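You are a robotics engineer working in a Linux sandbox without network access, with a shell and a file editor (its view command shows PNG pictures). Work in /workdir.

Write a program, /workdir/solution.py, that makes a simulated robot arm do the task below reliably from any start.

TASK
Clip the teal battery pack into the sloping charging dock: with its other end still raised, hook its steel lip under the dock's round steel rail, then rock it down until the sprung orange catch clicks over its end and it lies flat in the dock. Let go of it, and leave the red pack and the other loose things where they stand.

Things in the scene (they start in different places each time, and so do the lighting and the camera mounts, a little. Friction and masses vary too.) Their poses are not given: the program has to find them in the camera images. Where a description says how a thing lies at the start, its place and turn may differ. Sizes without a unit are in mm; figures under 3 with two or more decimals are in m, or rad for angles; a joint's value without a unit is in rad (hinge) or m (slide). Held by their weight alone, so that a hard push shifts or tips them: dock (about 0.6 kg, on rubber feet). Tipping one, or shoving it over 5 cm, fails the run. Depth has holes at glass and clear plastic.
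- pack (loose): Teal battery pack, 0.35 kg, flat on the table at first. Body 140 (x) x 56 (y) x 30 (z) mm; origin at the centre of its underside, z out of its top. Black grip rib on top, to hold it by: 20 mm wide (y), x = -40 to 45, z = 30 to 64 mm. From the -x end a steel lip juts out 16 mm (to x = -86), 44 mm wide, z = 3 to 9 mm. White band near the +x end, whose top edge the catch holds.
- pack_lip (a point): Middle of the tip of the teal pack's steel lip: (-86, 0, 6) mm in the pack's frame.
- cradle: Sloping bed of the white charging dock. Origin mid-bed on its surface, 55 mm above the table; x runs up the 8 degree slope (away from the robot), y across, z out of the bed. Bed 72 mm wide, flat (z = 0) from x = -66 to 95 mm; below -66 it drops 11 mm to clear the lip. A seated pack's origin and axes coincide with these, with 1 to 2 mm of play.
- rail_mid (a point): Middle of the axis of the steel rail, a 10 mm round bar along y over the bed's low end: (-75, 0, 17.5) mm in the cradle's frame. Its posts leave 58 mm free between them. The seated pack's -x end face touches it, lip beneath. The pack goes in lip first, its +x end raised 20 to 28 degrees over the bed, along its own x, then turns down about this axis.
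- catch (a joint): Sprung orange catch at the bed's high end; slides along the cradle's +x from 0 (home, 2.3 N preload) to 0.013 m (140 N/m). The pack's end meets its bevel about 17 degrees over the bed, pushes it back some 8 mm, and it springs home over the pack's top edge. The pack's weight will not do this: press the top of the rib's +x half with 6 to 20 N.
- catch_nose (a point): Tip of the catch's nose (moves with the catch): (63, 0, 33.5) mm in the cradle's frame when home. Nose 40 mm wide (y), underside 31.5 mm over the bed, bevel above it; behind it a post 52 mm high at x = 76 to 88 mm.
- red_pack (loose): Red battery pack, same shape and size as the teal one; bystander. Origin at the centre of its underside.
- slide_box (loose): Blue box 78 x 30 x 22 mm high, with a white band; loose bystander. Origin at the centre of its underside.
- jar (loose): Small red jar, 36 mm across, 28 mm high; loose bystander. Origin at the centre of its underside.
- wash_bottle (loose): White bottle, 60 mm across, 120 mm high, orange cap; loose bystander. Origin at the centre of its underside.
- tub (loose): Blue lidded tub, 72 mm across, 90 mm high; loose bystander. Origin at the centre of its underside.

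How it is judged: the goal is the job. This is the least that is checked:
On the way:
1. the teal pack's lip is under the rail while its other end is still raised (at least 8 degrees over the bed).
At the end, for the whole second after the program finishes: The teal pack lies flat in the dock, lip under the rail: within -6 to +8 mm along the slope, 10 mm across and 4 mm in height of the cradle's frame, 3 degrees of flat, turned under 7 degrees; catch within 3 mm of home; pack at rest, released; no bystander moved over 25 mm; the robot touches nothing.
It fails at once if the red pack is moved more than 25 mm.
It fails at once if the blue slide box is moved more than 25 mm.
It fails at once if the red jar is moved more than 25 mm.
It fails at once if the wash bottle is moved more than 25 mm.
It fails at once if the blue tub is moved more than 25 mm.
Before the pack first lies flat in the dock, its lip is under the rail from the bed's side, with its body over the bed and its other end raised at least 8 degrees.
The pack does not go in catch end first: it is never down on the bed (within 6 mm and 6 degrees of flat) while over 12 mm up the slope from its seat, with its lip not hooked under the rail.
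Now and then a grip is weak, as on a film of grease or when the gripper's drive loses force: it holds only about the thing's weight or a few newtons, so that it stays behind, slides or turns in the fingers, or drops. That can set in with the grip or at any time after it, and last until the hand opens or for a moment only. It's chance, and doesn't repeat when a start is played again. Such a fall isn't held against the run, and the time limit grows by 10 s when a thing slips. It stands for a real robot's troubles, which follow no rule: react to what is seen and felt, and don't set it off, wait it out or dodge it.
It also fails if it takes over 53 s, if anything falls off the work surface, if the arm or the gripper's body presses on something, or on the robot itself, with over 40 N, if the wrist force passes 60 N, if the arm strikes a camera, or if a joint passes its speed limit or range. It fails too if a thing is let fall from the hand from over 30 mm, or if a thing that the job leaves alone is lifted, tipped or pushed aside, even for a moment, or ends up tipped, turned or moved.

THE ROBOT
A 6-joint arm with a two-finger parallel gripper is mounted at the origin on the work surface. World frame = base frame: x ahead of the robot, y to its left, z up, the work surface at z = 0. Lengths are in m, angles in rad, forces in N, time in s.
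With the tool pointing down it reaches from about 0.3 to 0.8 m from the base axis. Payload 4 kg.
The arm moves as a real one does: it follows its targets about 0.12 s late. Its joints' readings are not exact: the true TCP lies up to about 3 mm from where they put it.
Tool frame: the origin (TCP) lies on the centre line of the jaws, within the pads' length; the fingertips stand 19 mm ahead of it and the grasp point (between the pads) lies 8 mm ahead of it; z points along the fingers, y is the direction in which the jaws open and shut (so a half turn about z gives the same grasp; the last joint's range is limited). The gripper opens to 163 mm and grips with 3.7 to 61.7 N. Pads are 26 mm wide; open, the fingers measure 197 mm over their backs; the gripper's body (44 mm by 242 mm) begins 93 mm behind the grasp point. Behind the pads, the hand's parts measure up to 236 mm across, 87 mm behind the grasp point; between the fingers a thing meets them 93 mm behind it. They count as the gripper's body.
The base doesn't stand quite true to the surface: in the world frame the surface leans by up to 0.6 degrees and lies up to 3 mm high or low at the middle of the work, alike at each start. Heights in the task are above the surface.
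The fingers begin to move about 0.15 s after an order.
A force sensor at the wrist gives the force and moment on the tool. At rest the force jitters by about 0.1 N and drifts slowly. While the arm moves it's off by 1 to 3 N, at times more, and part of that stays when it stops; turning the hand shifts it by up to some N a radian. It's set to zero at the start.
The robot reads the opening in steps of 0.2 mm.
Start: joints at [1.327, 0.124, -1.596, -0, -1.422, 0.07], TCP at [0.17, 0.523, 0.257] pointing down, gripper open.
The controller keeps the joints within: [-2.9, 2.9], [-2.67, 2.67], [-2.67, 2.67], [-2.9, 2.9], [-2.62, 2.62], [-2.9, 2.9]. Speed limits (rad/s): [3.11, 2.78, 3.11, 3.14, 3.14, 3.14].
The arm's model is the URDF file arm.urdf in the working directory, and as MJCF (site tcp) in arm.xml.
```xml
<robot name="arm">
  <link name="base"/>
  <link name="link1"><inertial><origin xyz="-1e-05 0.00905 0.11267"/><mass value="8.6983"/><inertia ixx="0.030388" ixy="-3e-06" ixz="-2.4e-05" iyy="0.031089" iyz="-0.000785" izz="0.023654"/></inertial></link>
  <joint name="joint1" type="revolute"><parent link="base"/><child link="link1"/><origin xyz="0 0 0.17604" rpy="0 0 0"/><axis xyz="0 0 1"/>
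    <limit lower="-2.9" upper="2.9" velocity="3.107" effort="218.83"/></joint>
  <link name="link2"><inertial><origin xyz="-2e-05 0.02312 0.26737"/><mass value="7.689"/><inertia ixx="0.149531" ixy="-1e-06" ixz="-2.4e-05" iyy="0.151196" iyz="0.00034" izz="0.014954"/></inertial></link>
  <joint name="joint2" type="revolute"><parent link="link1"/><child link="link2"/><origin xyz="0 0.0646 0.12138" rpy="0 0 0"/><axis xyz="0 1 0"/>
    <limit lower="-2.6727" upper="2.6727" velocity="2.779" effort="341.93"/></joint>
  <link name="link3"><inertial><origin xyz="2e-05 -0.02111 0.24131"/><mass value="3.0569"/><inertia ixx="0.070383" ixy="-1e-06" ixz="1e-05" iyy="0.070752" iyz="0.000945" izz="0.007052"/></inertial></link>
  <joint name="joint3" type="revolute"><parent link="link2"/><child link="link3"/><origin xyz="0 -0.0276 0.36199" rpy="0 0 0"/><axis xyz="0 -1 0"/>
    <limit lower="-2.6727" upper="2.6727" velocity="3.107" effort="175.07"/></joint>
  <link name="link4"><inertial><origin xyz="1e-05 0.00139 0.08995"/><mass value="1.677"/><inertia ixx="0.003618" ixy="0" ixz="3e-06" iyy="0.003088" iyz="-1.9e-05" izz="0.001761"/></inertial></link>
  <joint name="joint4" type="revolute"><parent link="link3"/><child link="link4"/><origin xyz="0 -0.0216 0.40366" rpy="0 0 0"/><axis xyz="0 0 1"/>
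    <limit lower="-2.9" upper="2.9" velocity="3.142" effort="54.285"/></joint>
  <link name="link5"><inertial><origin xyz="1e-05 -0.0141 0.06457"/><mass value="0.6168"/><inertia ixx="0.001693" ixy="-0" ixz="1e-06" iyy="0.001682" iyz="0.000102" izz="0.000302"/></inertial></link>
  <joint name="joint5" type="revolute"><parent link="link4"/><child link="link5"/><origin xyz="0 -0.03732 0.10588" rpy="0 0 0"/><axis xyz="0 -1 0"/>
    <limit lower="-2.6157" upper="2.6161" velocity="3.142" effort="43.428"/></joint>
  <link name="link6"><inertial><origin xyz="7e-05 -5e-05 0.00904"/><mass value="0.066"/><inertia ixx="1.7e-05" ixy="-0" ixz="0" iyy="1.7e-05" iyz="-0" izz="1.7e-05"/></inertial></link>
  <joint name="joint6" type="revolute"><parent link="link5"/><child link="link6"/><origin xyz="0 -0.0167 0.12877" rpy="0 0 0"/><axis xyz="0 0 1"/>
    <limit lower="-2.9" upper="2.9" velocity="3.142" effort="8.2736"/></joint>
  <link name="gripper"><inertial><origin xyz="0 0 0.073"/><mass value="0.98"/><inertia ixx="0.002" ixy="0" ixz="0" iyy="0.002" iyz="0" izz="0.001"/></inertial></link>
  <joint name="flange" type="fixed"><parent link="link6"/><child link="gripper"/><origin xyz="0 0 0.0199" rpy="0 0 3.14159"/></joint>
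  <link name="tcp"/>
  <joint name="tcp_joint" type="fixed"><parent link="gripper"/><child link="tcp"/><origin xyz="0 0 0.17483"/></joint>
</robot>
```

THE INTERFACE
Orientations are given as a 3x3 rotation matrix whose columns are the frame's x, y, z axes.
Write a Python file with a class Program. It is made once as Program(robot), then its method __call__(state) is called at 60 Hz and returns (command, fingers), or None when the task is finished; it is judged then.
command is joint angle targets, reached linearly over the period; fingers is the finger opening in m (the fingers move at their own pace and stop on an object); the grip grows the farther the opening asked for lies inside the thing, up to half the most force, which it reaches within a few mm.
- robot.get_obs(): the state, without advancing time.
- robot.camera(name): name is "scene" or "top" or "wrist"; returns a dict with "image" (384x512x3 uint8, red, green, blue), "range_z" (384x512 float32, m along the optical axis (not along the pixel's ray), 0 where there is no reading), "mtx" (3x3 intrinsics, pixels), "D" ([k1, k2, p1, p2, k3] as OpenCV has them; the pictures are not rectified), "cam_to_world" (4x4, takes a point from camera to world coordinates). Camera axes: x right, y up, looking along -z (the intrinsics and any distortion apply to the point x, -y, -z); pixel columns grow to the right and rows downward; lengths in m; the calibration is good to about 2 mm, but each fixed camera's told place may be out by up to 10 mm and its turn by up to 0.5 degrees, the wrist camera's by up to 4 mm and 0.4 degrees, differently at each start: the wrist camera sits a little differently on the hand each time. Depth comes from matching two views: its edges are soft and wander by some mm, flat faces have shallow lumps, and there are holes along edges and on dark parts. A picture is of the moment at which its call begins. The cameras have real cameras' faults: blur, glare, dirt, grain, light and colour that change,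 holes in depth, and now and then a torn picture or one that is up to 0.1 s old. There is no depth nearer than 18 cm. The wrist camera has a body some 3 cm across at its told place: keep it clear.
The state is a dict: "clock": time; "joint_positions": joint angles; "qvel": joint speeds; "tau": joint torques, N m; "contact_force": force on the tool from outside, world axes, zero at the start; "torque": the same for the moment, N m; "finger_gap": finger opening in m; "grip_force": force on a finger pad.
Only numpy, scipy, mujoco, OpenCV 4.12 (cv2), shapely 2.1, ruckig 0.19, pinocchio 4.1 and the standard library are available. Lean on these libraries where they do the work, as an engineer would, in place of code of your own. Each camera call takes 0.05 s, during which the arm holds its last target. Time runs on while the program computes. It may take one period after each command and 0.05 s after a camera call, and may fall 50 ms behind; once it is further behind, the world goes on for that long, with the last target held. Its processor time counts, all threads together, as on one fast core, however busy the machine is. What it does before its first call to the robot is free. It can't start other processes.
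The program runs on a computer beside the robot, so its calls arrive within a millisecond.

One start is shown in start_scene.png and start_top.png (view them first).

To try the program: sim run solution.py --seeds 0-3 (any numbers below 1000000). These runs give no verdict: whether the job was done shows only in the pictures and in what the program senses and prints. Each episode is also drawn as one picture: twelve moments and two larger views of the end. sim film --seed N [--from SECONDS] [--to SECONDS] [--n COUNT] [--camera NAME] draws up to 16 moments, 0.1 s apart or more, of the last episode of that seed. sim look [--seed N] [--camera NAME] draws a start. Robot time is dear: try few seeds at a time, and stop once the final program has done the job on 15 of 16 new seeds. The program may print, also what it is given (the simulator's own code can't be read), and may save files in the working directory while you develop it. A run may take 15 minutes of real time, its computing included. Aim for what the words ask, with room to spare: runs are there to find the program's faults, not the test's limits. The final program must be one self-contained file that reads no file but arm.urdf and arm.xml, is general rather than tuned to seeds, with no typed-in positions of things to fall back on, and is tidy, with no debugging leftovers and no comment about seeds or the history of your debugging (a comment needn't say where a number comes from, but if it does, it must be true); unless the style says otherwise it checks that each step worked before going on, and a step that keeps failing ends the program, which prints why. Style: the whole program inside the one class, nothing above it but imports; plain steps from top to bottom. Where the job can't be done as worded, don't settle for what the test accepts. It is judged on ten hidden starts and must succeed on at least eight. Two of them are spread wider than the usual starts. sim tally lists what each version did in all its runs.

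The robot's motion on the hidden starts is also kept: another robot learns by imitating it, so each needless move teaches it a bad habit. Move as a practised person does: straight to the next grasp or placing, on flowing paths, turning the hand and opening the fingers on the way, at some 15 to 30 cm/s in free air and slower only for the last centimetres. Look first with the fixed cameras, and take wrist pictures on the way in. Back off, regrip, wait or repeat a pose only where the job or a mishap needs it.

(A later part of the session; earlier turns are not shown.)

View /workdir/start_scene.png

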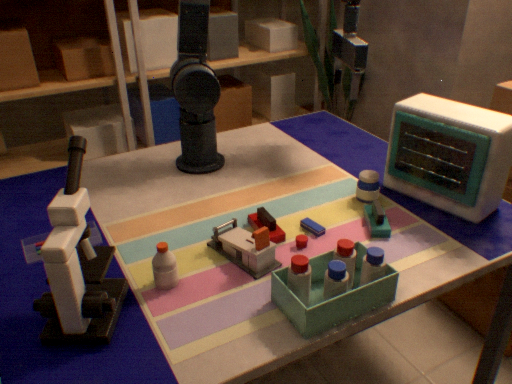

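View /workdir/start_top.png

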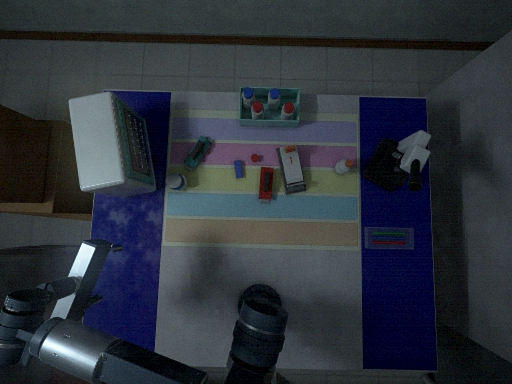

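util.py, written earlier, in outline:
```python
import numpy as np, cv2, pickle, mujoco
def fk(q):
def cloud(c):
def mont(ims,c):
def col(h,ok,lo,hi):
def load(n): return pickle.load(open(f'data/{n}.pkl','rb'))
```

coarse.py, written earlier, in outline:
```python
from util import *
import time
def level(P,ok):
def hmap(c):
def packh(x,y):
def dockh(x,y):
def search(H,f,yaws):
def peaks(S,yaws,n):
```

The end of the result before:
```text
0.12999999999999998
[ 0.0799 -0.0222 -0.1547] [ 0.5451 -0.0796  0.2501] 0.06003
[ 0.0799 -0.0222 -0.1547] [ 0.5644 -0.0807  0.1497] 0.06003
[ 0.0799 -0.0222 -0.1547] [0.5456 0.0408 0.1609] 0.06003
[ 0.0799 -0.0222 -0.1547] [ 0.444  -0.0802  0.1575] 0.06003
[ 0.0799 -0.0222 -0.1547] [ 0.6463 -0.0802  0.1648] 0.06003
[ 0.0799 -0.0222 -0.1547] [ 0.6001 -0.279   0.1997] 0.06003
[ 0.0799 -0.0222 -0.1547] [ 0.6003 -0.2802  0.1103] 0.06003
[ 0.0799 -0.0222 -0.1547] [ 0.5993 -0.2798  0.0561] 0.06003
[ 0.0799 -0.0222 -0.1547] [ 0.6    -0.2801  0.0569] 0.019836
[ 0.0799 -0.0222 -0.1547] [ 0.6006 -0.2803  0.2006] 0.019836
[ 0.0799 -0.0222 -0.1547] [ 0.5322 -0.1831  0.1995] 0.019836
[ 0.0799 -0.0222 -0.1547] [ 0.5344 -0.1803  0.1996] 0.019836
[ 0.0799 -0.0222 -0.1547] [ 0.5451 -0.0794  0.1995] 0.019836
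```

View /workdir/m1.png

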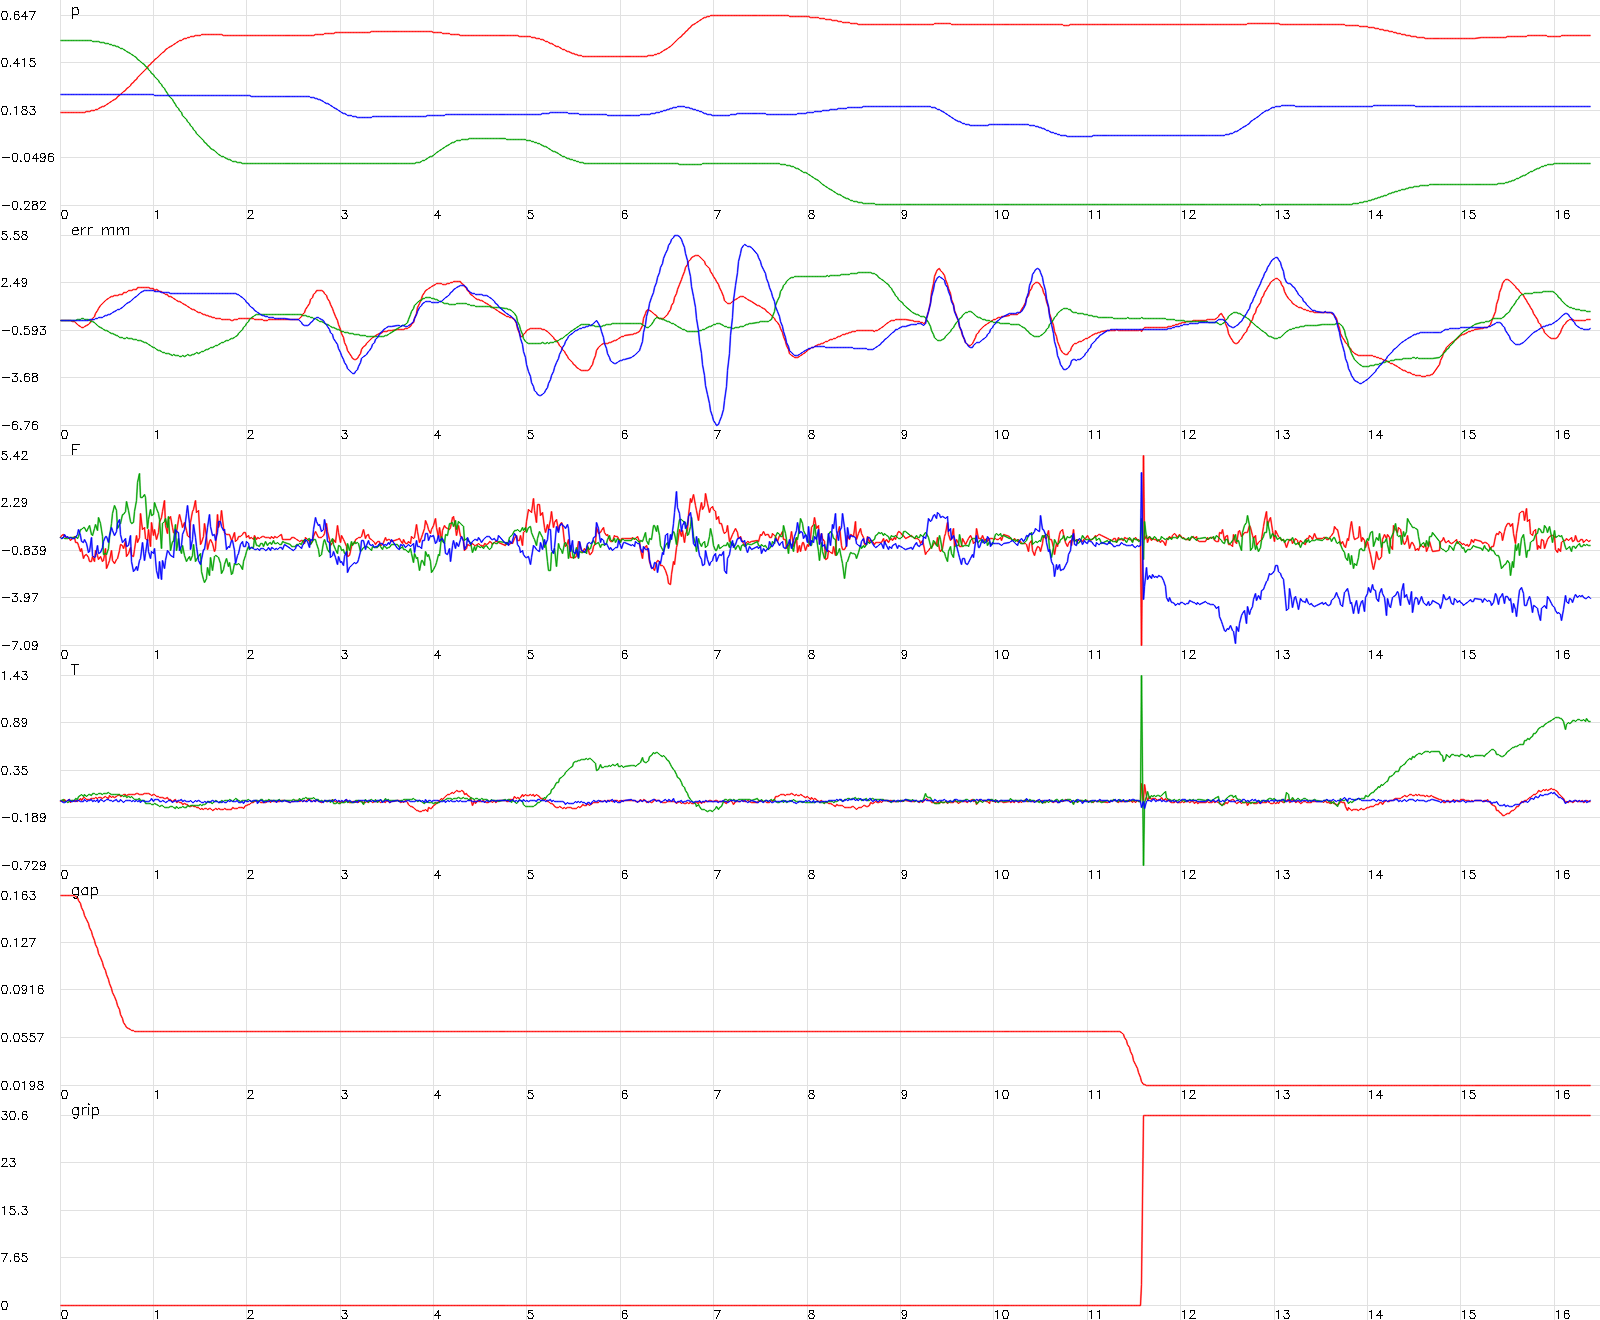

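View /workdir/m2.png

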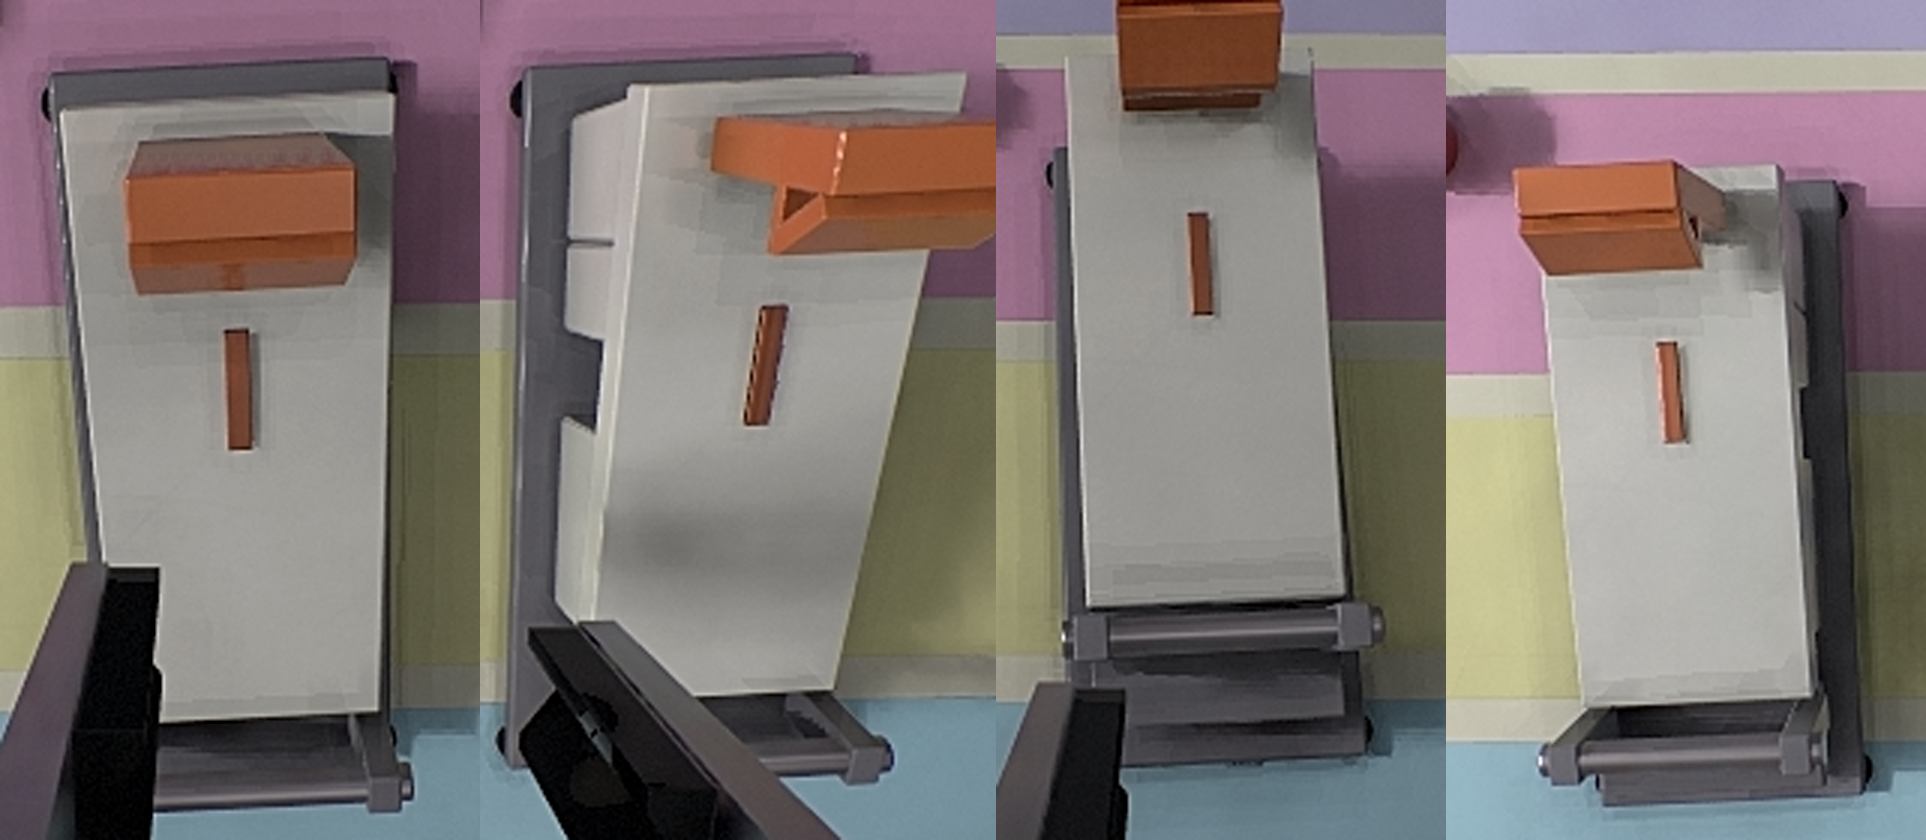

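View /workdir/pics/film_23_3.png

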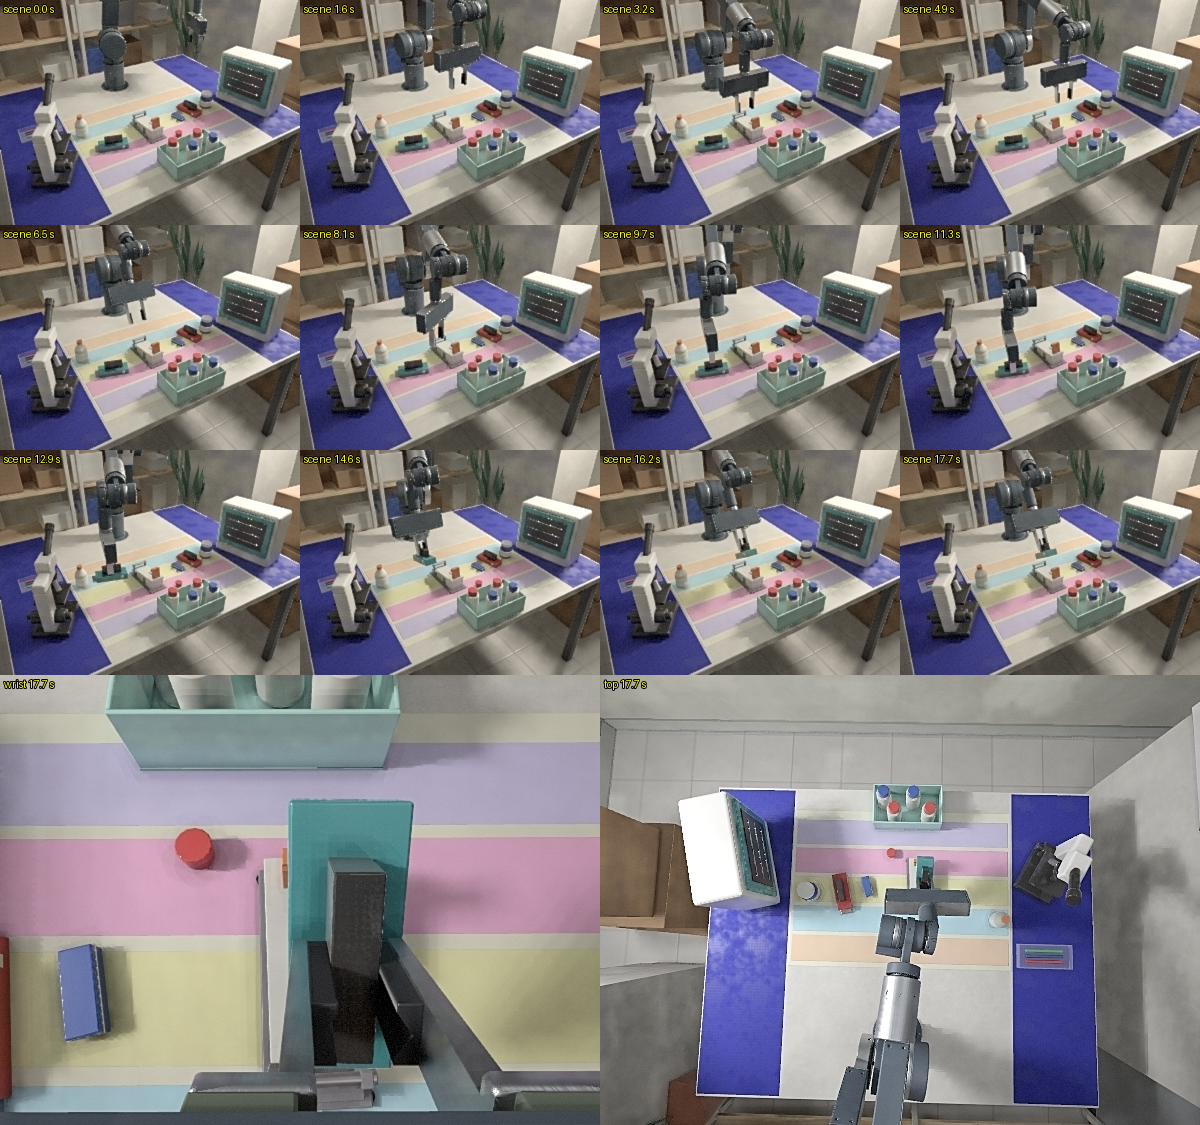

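```bash
cd /workdir; python3 - <<'E'
from util import *
pics,log=load('e')
t=np.array([l['clock'] for l in log]); g=lambda k:np.array([l[k] for l in log])
q=g('joint_positions');c=g('cmd')
S=[]
for k in range(6):
    e=q[:,k]-np.interp(t-.12,t,c[:,k]); v=np.gradient(np.interp(t-.12,t,c[:,k]),t)
    S.append((f'j{k+1} err mrad, vel*5',np.c_[e*1000,np.clip(v*5,-5,5)]))
cv2.imwrite('m1.png',plot(S,t))
# dock rectified views
from scipy.spatial.transform import Rotation as R
ims=[]
for i in (0,1,2,3,11):
    cpic=pics[i]; P,ok=cloud(cpic)
    k=ok&(abs(P[...,0]-.565)<.045)&(abs(P[...,1]+.08)<.02)&(P[...,2]>.04)&(P[...,2]<.08)
    p=P[k]; co=np.linalg.lstsq(np.c_[p[:,0]-.565,p[:,1]+.08,np.ones(len(p))],p[:,2],rcond=None)[0]
    kk=ok&(abs(P[...,2])<.012); p2=P[kk]; c2=np.linalg.lstsq(np.c_[p2[:,0]-.565,p2[:,1]+.08,np.ones(len(p2))],p2[:,2],rcond=None)[0]
    print(i,co,c2)
    n=np.array([-co[0],-co[1],1]);n/=np.linalg.norm(n); ex=np.array([1,0,co[0]]);ex/=np.linalg.norm(ex); ey=np.cross(n,ex)
    X,Y=np.meshgrid(np.arange(.12,-.11,-.00025),np.arange(.05,-.05,-.00025),indexing='ij')
    W=np.array([.565,-.08,co[2]])+X[...,None]*ex+Y[...,None]*ey
    T=np.linalg.inv(cpic['cam_to_world']); C=(W@T[:3,:3].T+T[:3,3])*[1,-1,-1]
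    uv=cv2.projectPoints(C.reshape(-1,3),np.zeros(3),np.zeros(3),cpic['mtx'],np.array(cpic['D']))[0].reshape(*X.shape,2).astype(np.float32)
    im=cv2.remap(cpic['image'],uv,None,cv2.INTER_CUBIC)[...,::-1].copy()
    h=(P-[.565,-.08,co[2]])@n; on=(ok&(abs(h)<.002)).astype(np.float32)
    m=(cv2.remap(on,uv,None,cv2.INTER_LINEAR)>.5).astype(np.uint8); cs,_=cv2.findContours(m,cv2.RETR_EXTERNAL,1); cv2.drawContours(im,cs,-1,(0,255,0),1)
    ims.append(im)
cv2.imwrite('m2.png',np.hstack(ims))
E
```

View /workdir/m1.png

View /workdir/m2.png

```text
0 [0.1375 0.0236 0.0585] [-0.0053  0.0093  0.0039]
1 [0.1406 0.0246 0.0585] [-0.0048  0.0092  0.0039]
2 [0.1384 0.0267 0.0578] [-0.0046  0.0077  0.0037]
3 [0.1371 0.0228 0.0584] [-0.0054  0.0066  0.0038]
11 [0.1391 0.0235 0.0589] [-0.0052  0.0079  0.0042]
```

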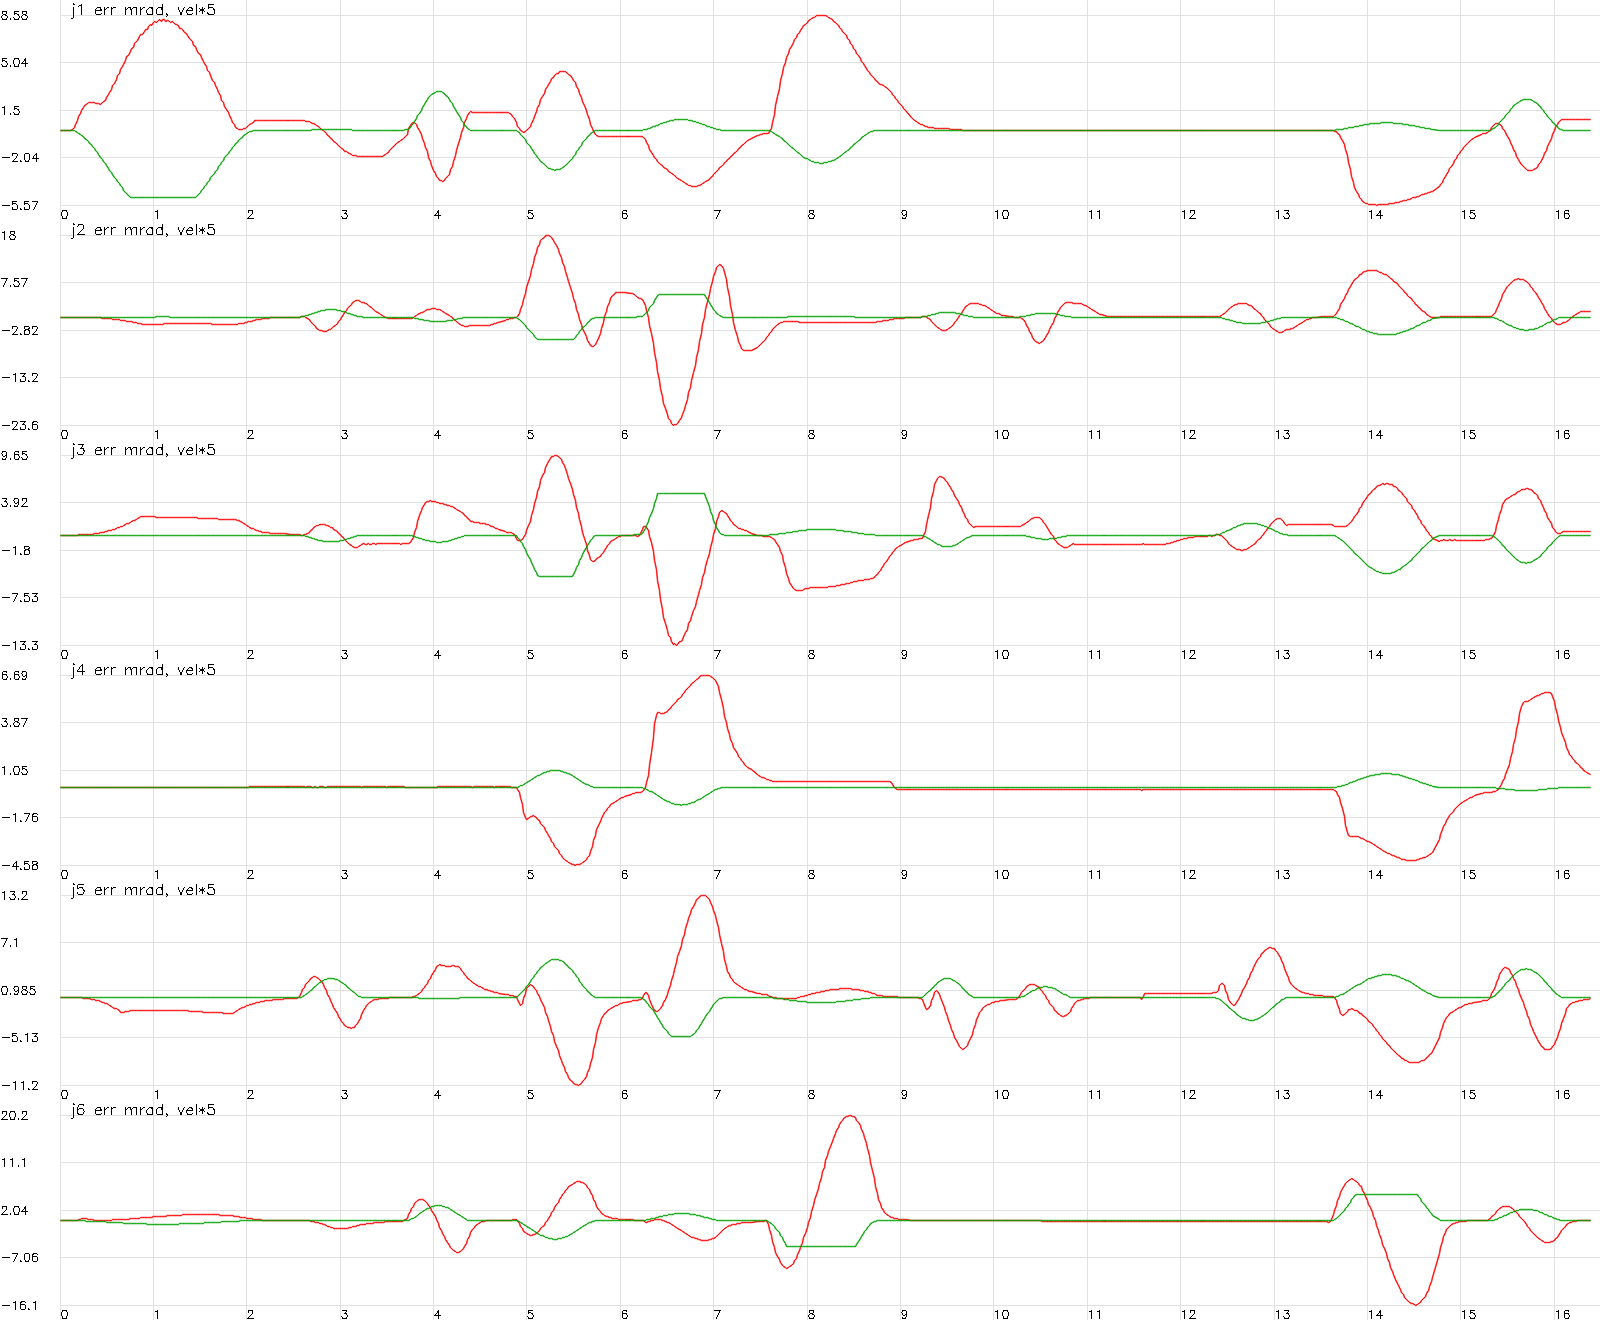

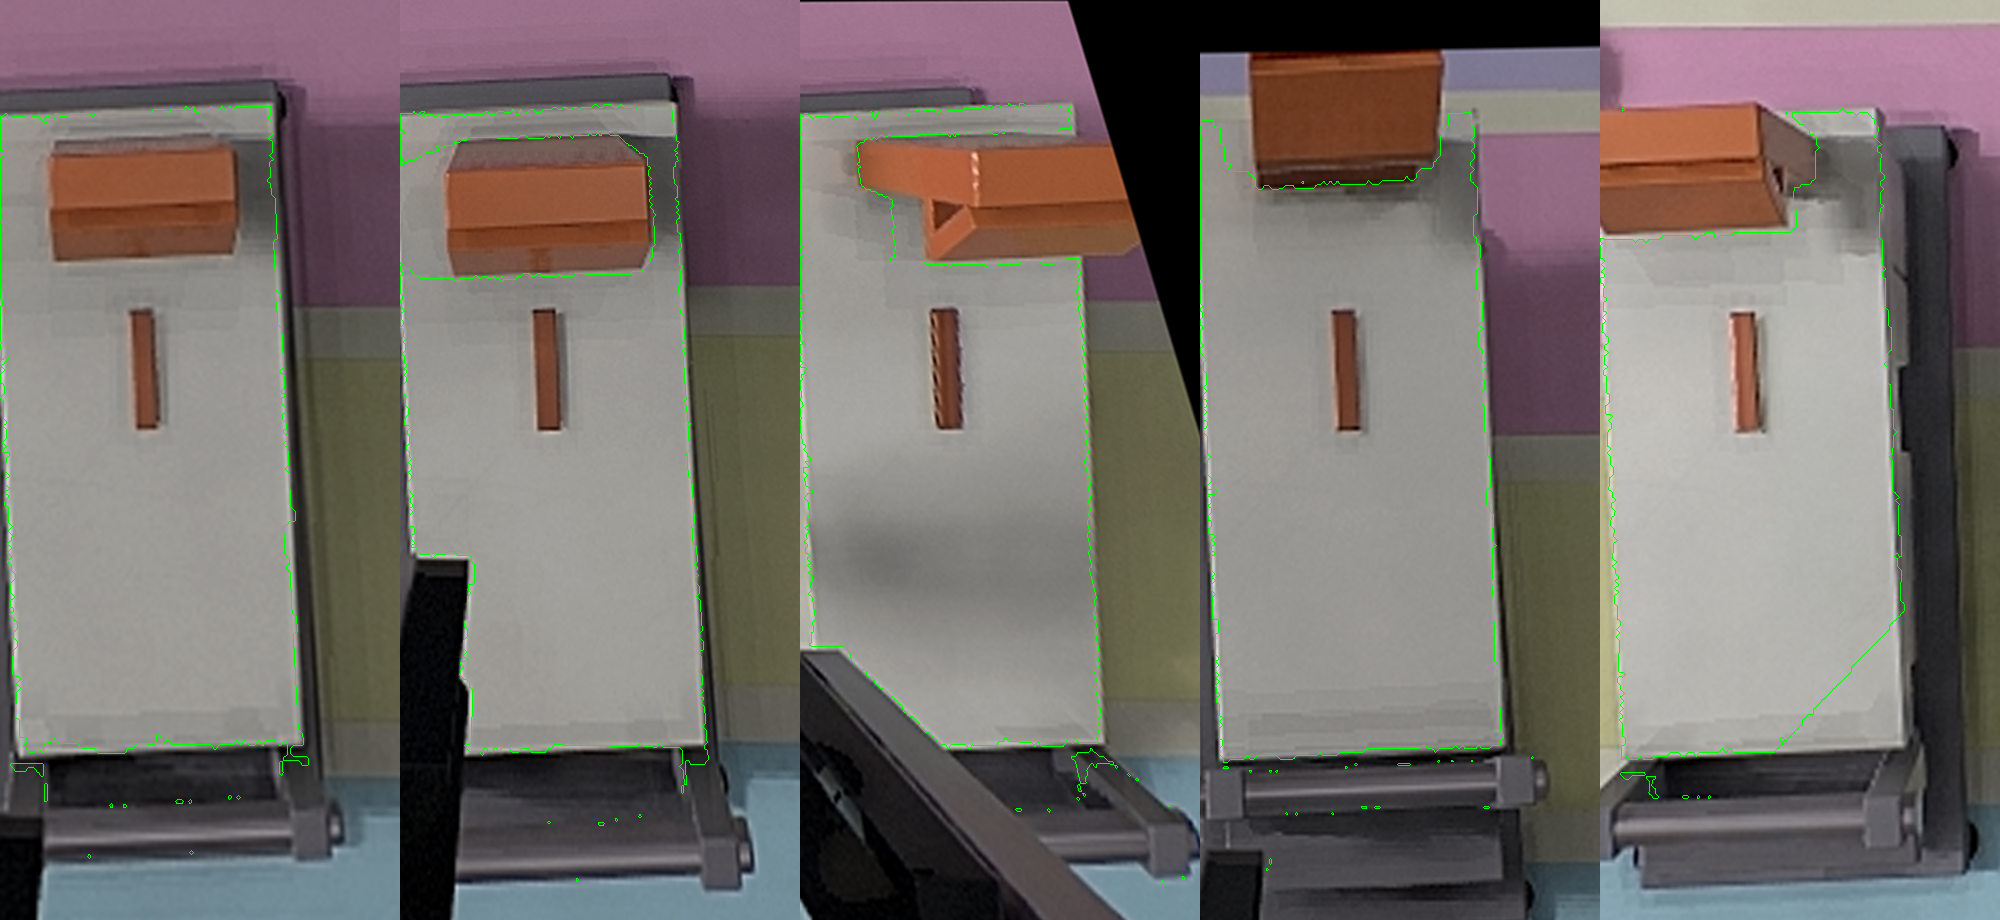

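```bash
cd /workdir; cat > flip.py <<'E'
from util import *
from coarse import find, level
import time
def proj(c,W):
    T=np.linalg.inv(c['cam_to_world']); C=(W@T[:3,:3].T+T[:3,3])*[1,-1,-1]
    return cv2.projectPoints(C.reshape(-1,3),np.zeros(3),np.zeros(3),c['mtx'],np.array(c['D']))[0].reshape(*W.shape[:-1],2).astype(np.float32)
from scipy.optimize import least_squares
from scipy.special import ndtr
def hm(x,y,s):
    b=lambda v,a,c:ndtr((v-a)/s)-ndtr((v-c)/s)
    return .03*b(x,-.07,.07)*b(y,-.028,.028)+.034*b(x,-.04,.045)*b(y,-.01,.01)+.009*b(x,-.086,-.07)*b(y,-.022,.022)
def sd(P):
    def box(c,h):
        d=abs(P-c)-h; return np.linalg.norm(np.maximum(d,0),axis=1)+np.minimum(d.max(1),0)
    return np.minimum.reduce([box([0,0,0],[.07,.028,.03]),box([.0025,0,.032],[.0425,.01,.032]),box([-.07,0,0],[.016,.022,.009]),P[:,2]])
ims=[]
for s in range(20):
    d=load(f's{s}'); dk,pk=find(d); p=max(pk[:2],key=lambda a:a[4]); out=[]
    for cam in ('top','top2','scene'):
        P,ok=cloud(d[cam]); pl=level(P,ok); P=P[ok]; P[:,2]-=P[:,:2]@pl[:2]+pl[2]
        def loc(P,v): 
            c,n=np.cos(v[2]),np.sin(v[2]); D=P[:,:2]-v[:2]; return np.c_[D@[c,n],D@[-n,c],P[:,2]]
        L=loc(P,np.array(p[:3])); Q=P[(abs(L[:,0])<.11)&(abs(L[:,1])<.05)&(L[:,2]<.08)]
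        r=[];r2=[]
        for f in (0,np.pi):
            v=np.array([p[0],p[1],p[2]+f])
            g=lambda v,sg:(lambda L:L[:,2]-hm(L[:,0],L[:,1],sg))(loc(Q,v))
            v=least_squares(g,v,args=(.007,),loss='soft_l1',f_scale=.004,x_scale=[.01,.01,.1]).x
            o=least_squares(g,v,args=(.003,),loss='soft_l1',f_scale=.004,x_scale=[.01,.01,.1]); r.append(o.cost)
            L=loc(Q,o.x); z=lambda sg:L[(sg*L[:,0]>.076)&(sg*L[:,0]<.086)&(abs(L[:,1])<.02),2]
            r2.append((np.mean(z(-1))-np.mean(z(1)))*1000 if len(z(1)) and len(z(-1)) else np.nan)
            if cam=='top' and f==0: v0=o.x; pl0=pl
        out.append(f'{cam} {100*(r[1]-r[0])/r[0]:6.1f} lip {(r2[0]-r2[1])/2:5.1f}')
    print(s,round(np.degrees(p[2])),*out,sep=' | ')
    X,Y=np.meshgrid(np.arange(.12,-.12,-.0007),np.arange(.06,-.06,-.0007),indexing='ij'); c,n=np.cos(v0[2]),np.sin(v0[2])
    W=np.stack([v0[0]+c*X-n*Y,v0[1]+n*X+c*Y,0*X+.02+pl0@[v0[0],v0[1],1]],-1)
    im=cv2.remap(d['top']['image'],proj(d['top'],W),None,cv2.INTER_CUBIC)[...,::-1]; ims.append(np.clip(im*(150/im.mean()),0,255).astype(np.uint8))
cv2.imwrite('m1.png',mont(ims,10))
E
python3 flip.py
```

View /workdir/m1.png

```text
0 | 172 | top   32.1 lip   6.3 | top2   32.6 lip   5.8 | scene    0.1 lip 607.8
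1 | -158 | top   31.2 lip   9.2 | top2   25.6 lip   7.0 | scene    8.6 lip  -9.3
2 | 15 | top   25.9 lip   6.2 | top2   39.8 lip   8.6 | scene    0.1 lip -514.7
3 | 75 | top   27.0 lip   5.3 | top2   20.2 lip   7.3 | scene    7.1 lip   4.7
4 | 53 | top   19.9 lip   4.7 | top2   22.9 lip   4.7 | scene    4.0 lip  -4.3
5 | -75 | top   26.0 lip   5.8 | top2   27.7 lip   4.9 | scene   -0.1 lip   nan
6 | 128 | top   25.2 lip   6.0 | top2   26.6 lip   7.6 | scene    0.4 lip 726.4
7 | -172 | top   42.7 lip   6.6 | top2   38.3 lip   5.9 | scene    0.6 lip -10.6
8 | 135 | top   27.3 lip   8.8 | top2   39.1 lip   9.3 | scene   13.0 lip  -8.1
9 | 172 | top   20.8 lip   5.9 | top2   22.6 lip   5.3 | scene   15.9 lip -14.1
10 | 90 | top  -27.3 lip  -7.8 | top2  -23.8 lip  -6.8 | scene   -0.4 lip 112.2
11 | 45 | top   21.7 lip   3.5 | top2   25.5 lip   4.8 | scene   10.3 lip   7.1
12 | 135 | top   33.5 lip   8.7 | top2   36.4 lip   7.9 | scene   15.6 lip -17.5
13 | -22 | top   33.9 lip   6.3 | top2   39.3 lip   8.8 | scene    0.1 lip  17.3
14 | -112 | top   32.9 lip   7.2 | top2   23.3 lip   5.5 | scene    5.2 lip   4.2
15 | -120 | top   36.9 lip   6.9 | top2   30.0 lip   4.5 | scene    5.4 lip   1.1
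16 | -30 | top    9.4 lip   1.7 | top2   12.1 lip   4.4 | scene    5.4 lip -35.9
17 | 45 | top   21.7 lip   4.4 | top2   21.4 lip   4.4 | scene   13.0 lip  26.4
18 | 128 | top   27.0 lip   6.0 | top2   28.5 lip   6.9 | scene   13.7 lip -11.5
19 | 128 | top   26.3 lip   3.9 | top2   10.4 lip   3.1 | scene   14.5 lip -14.9
```

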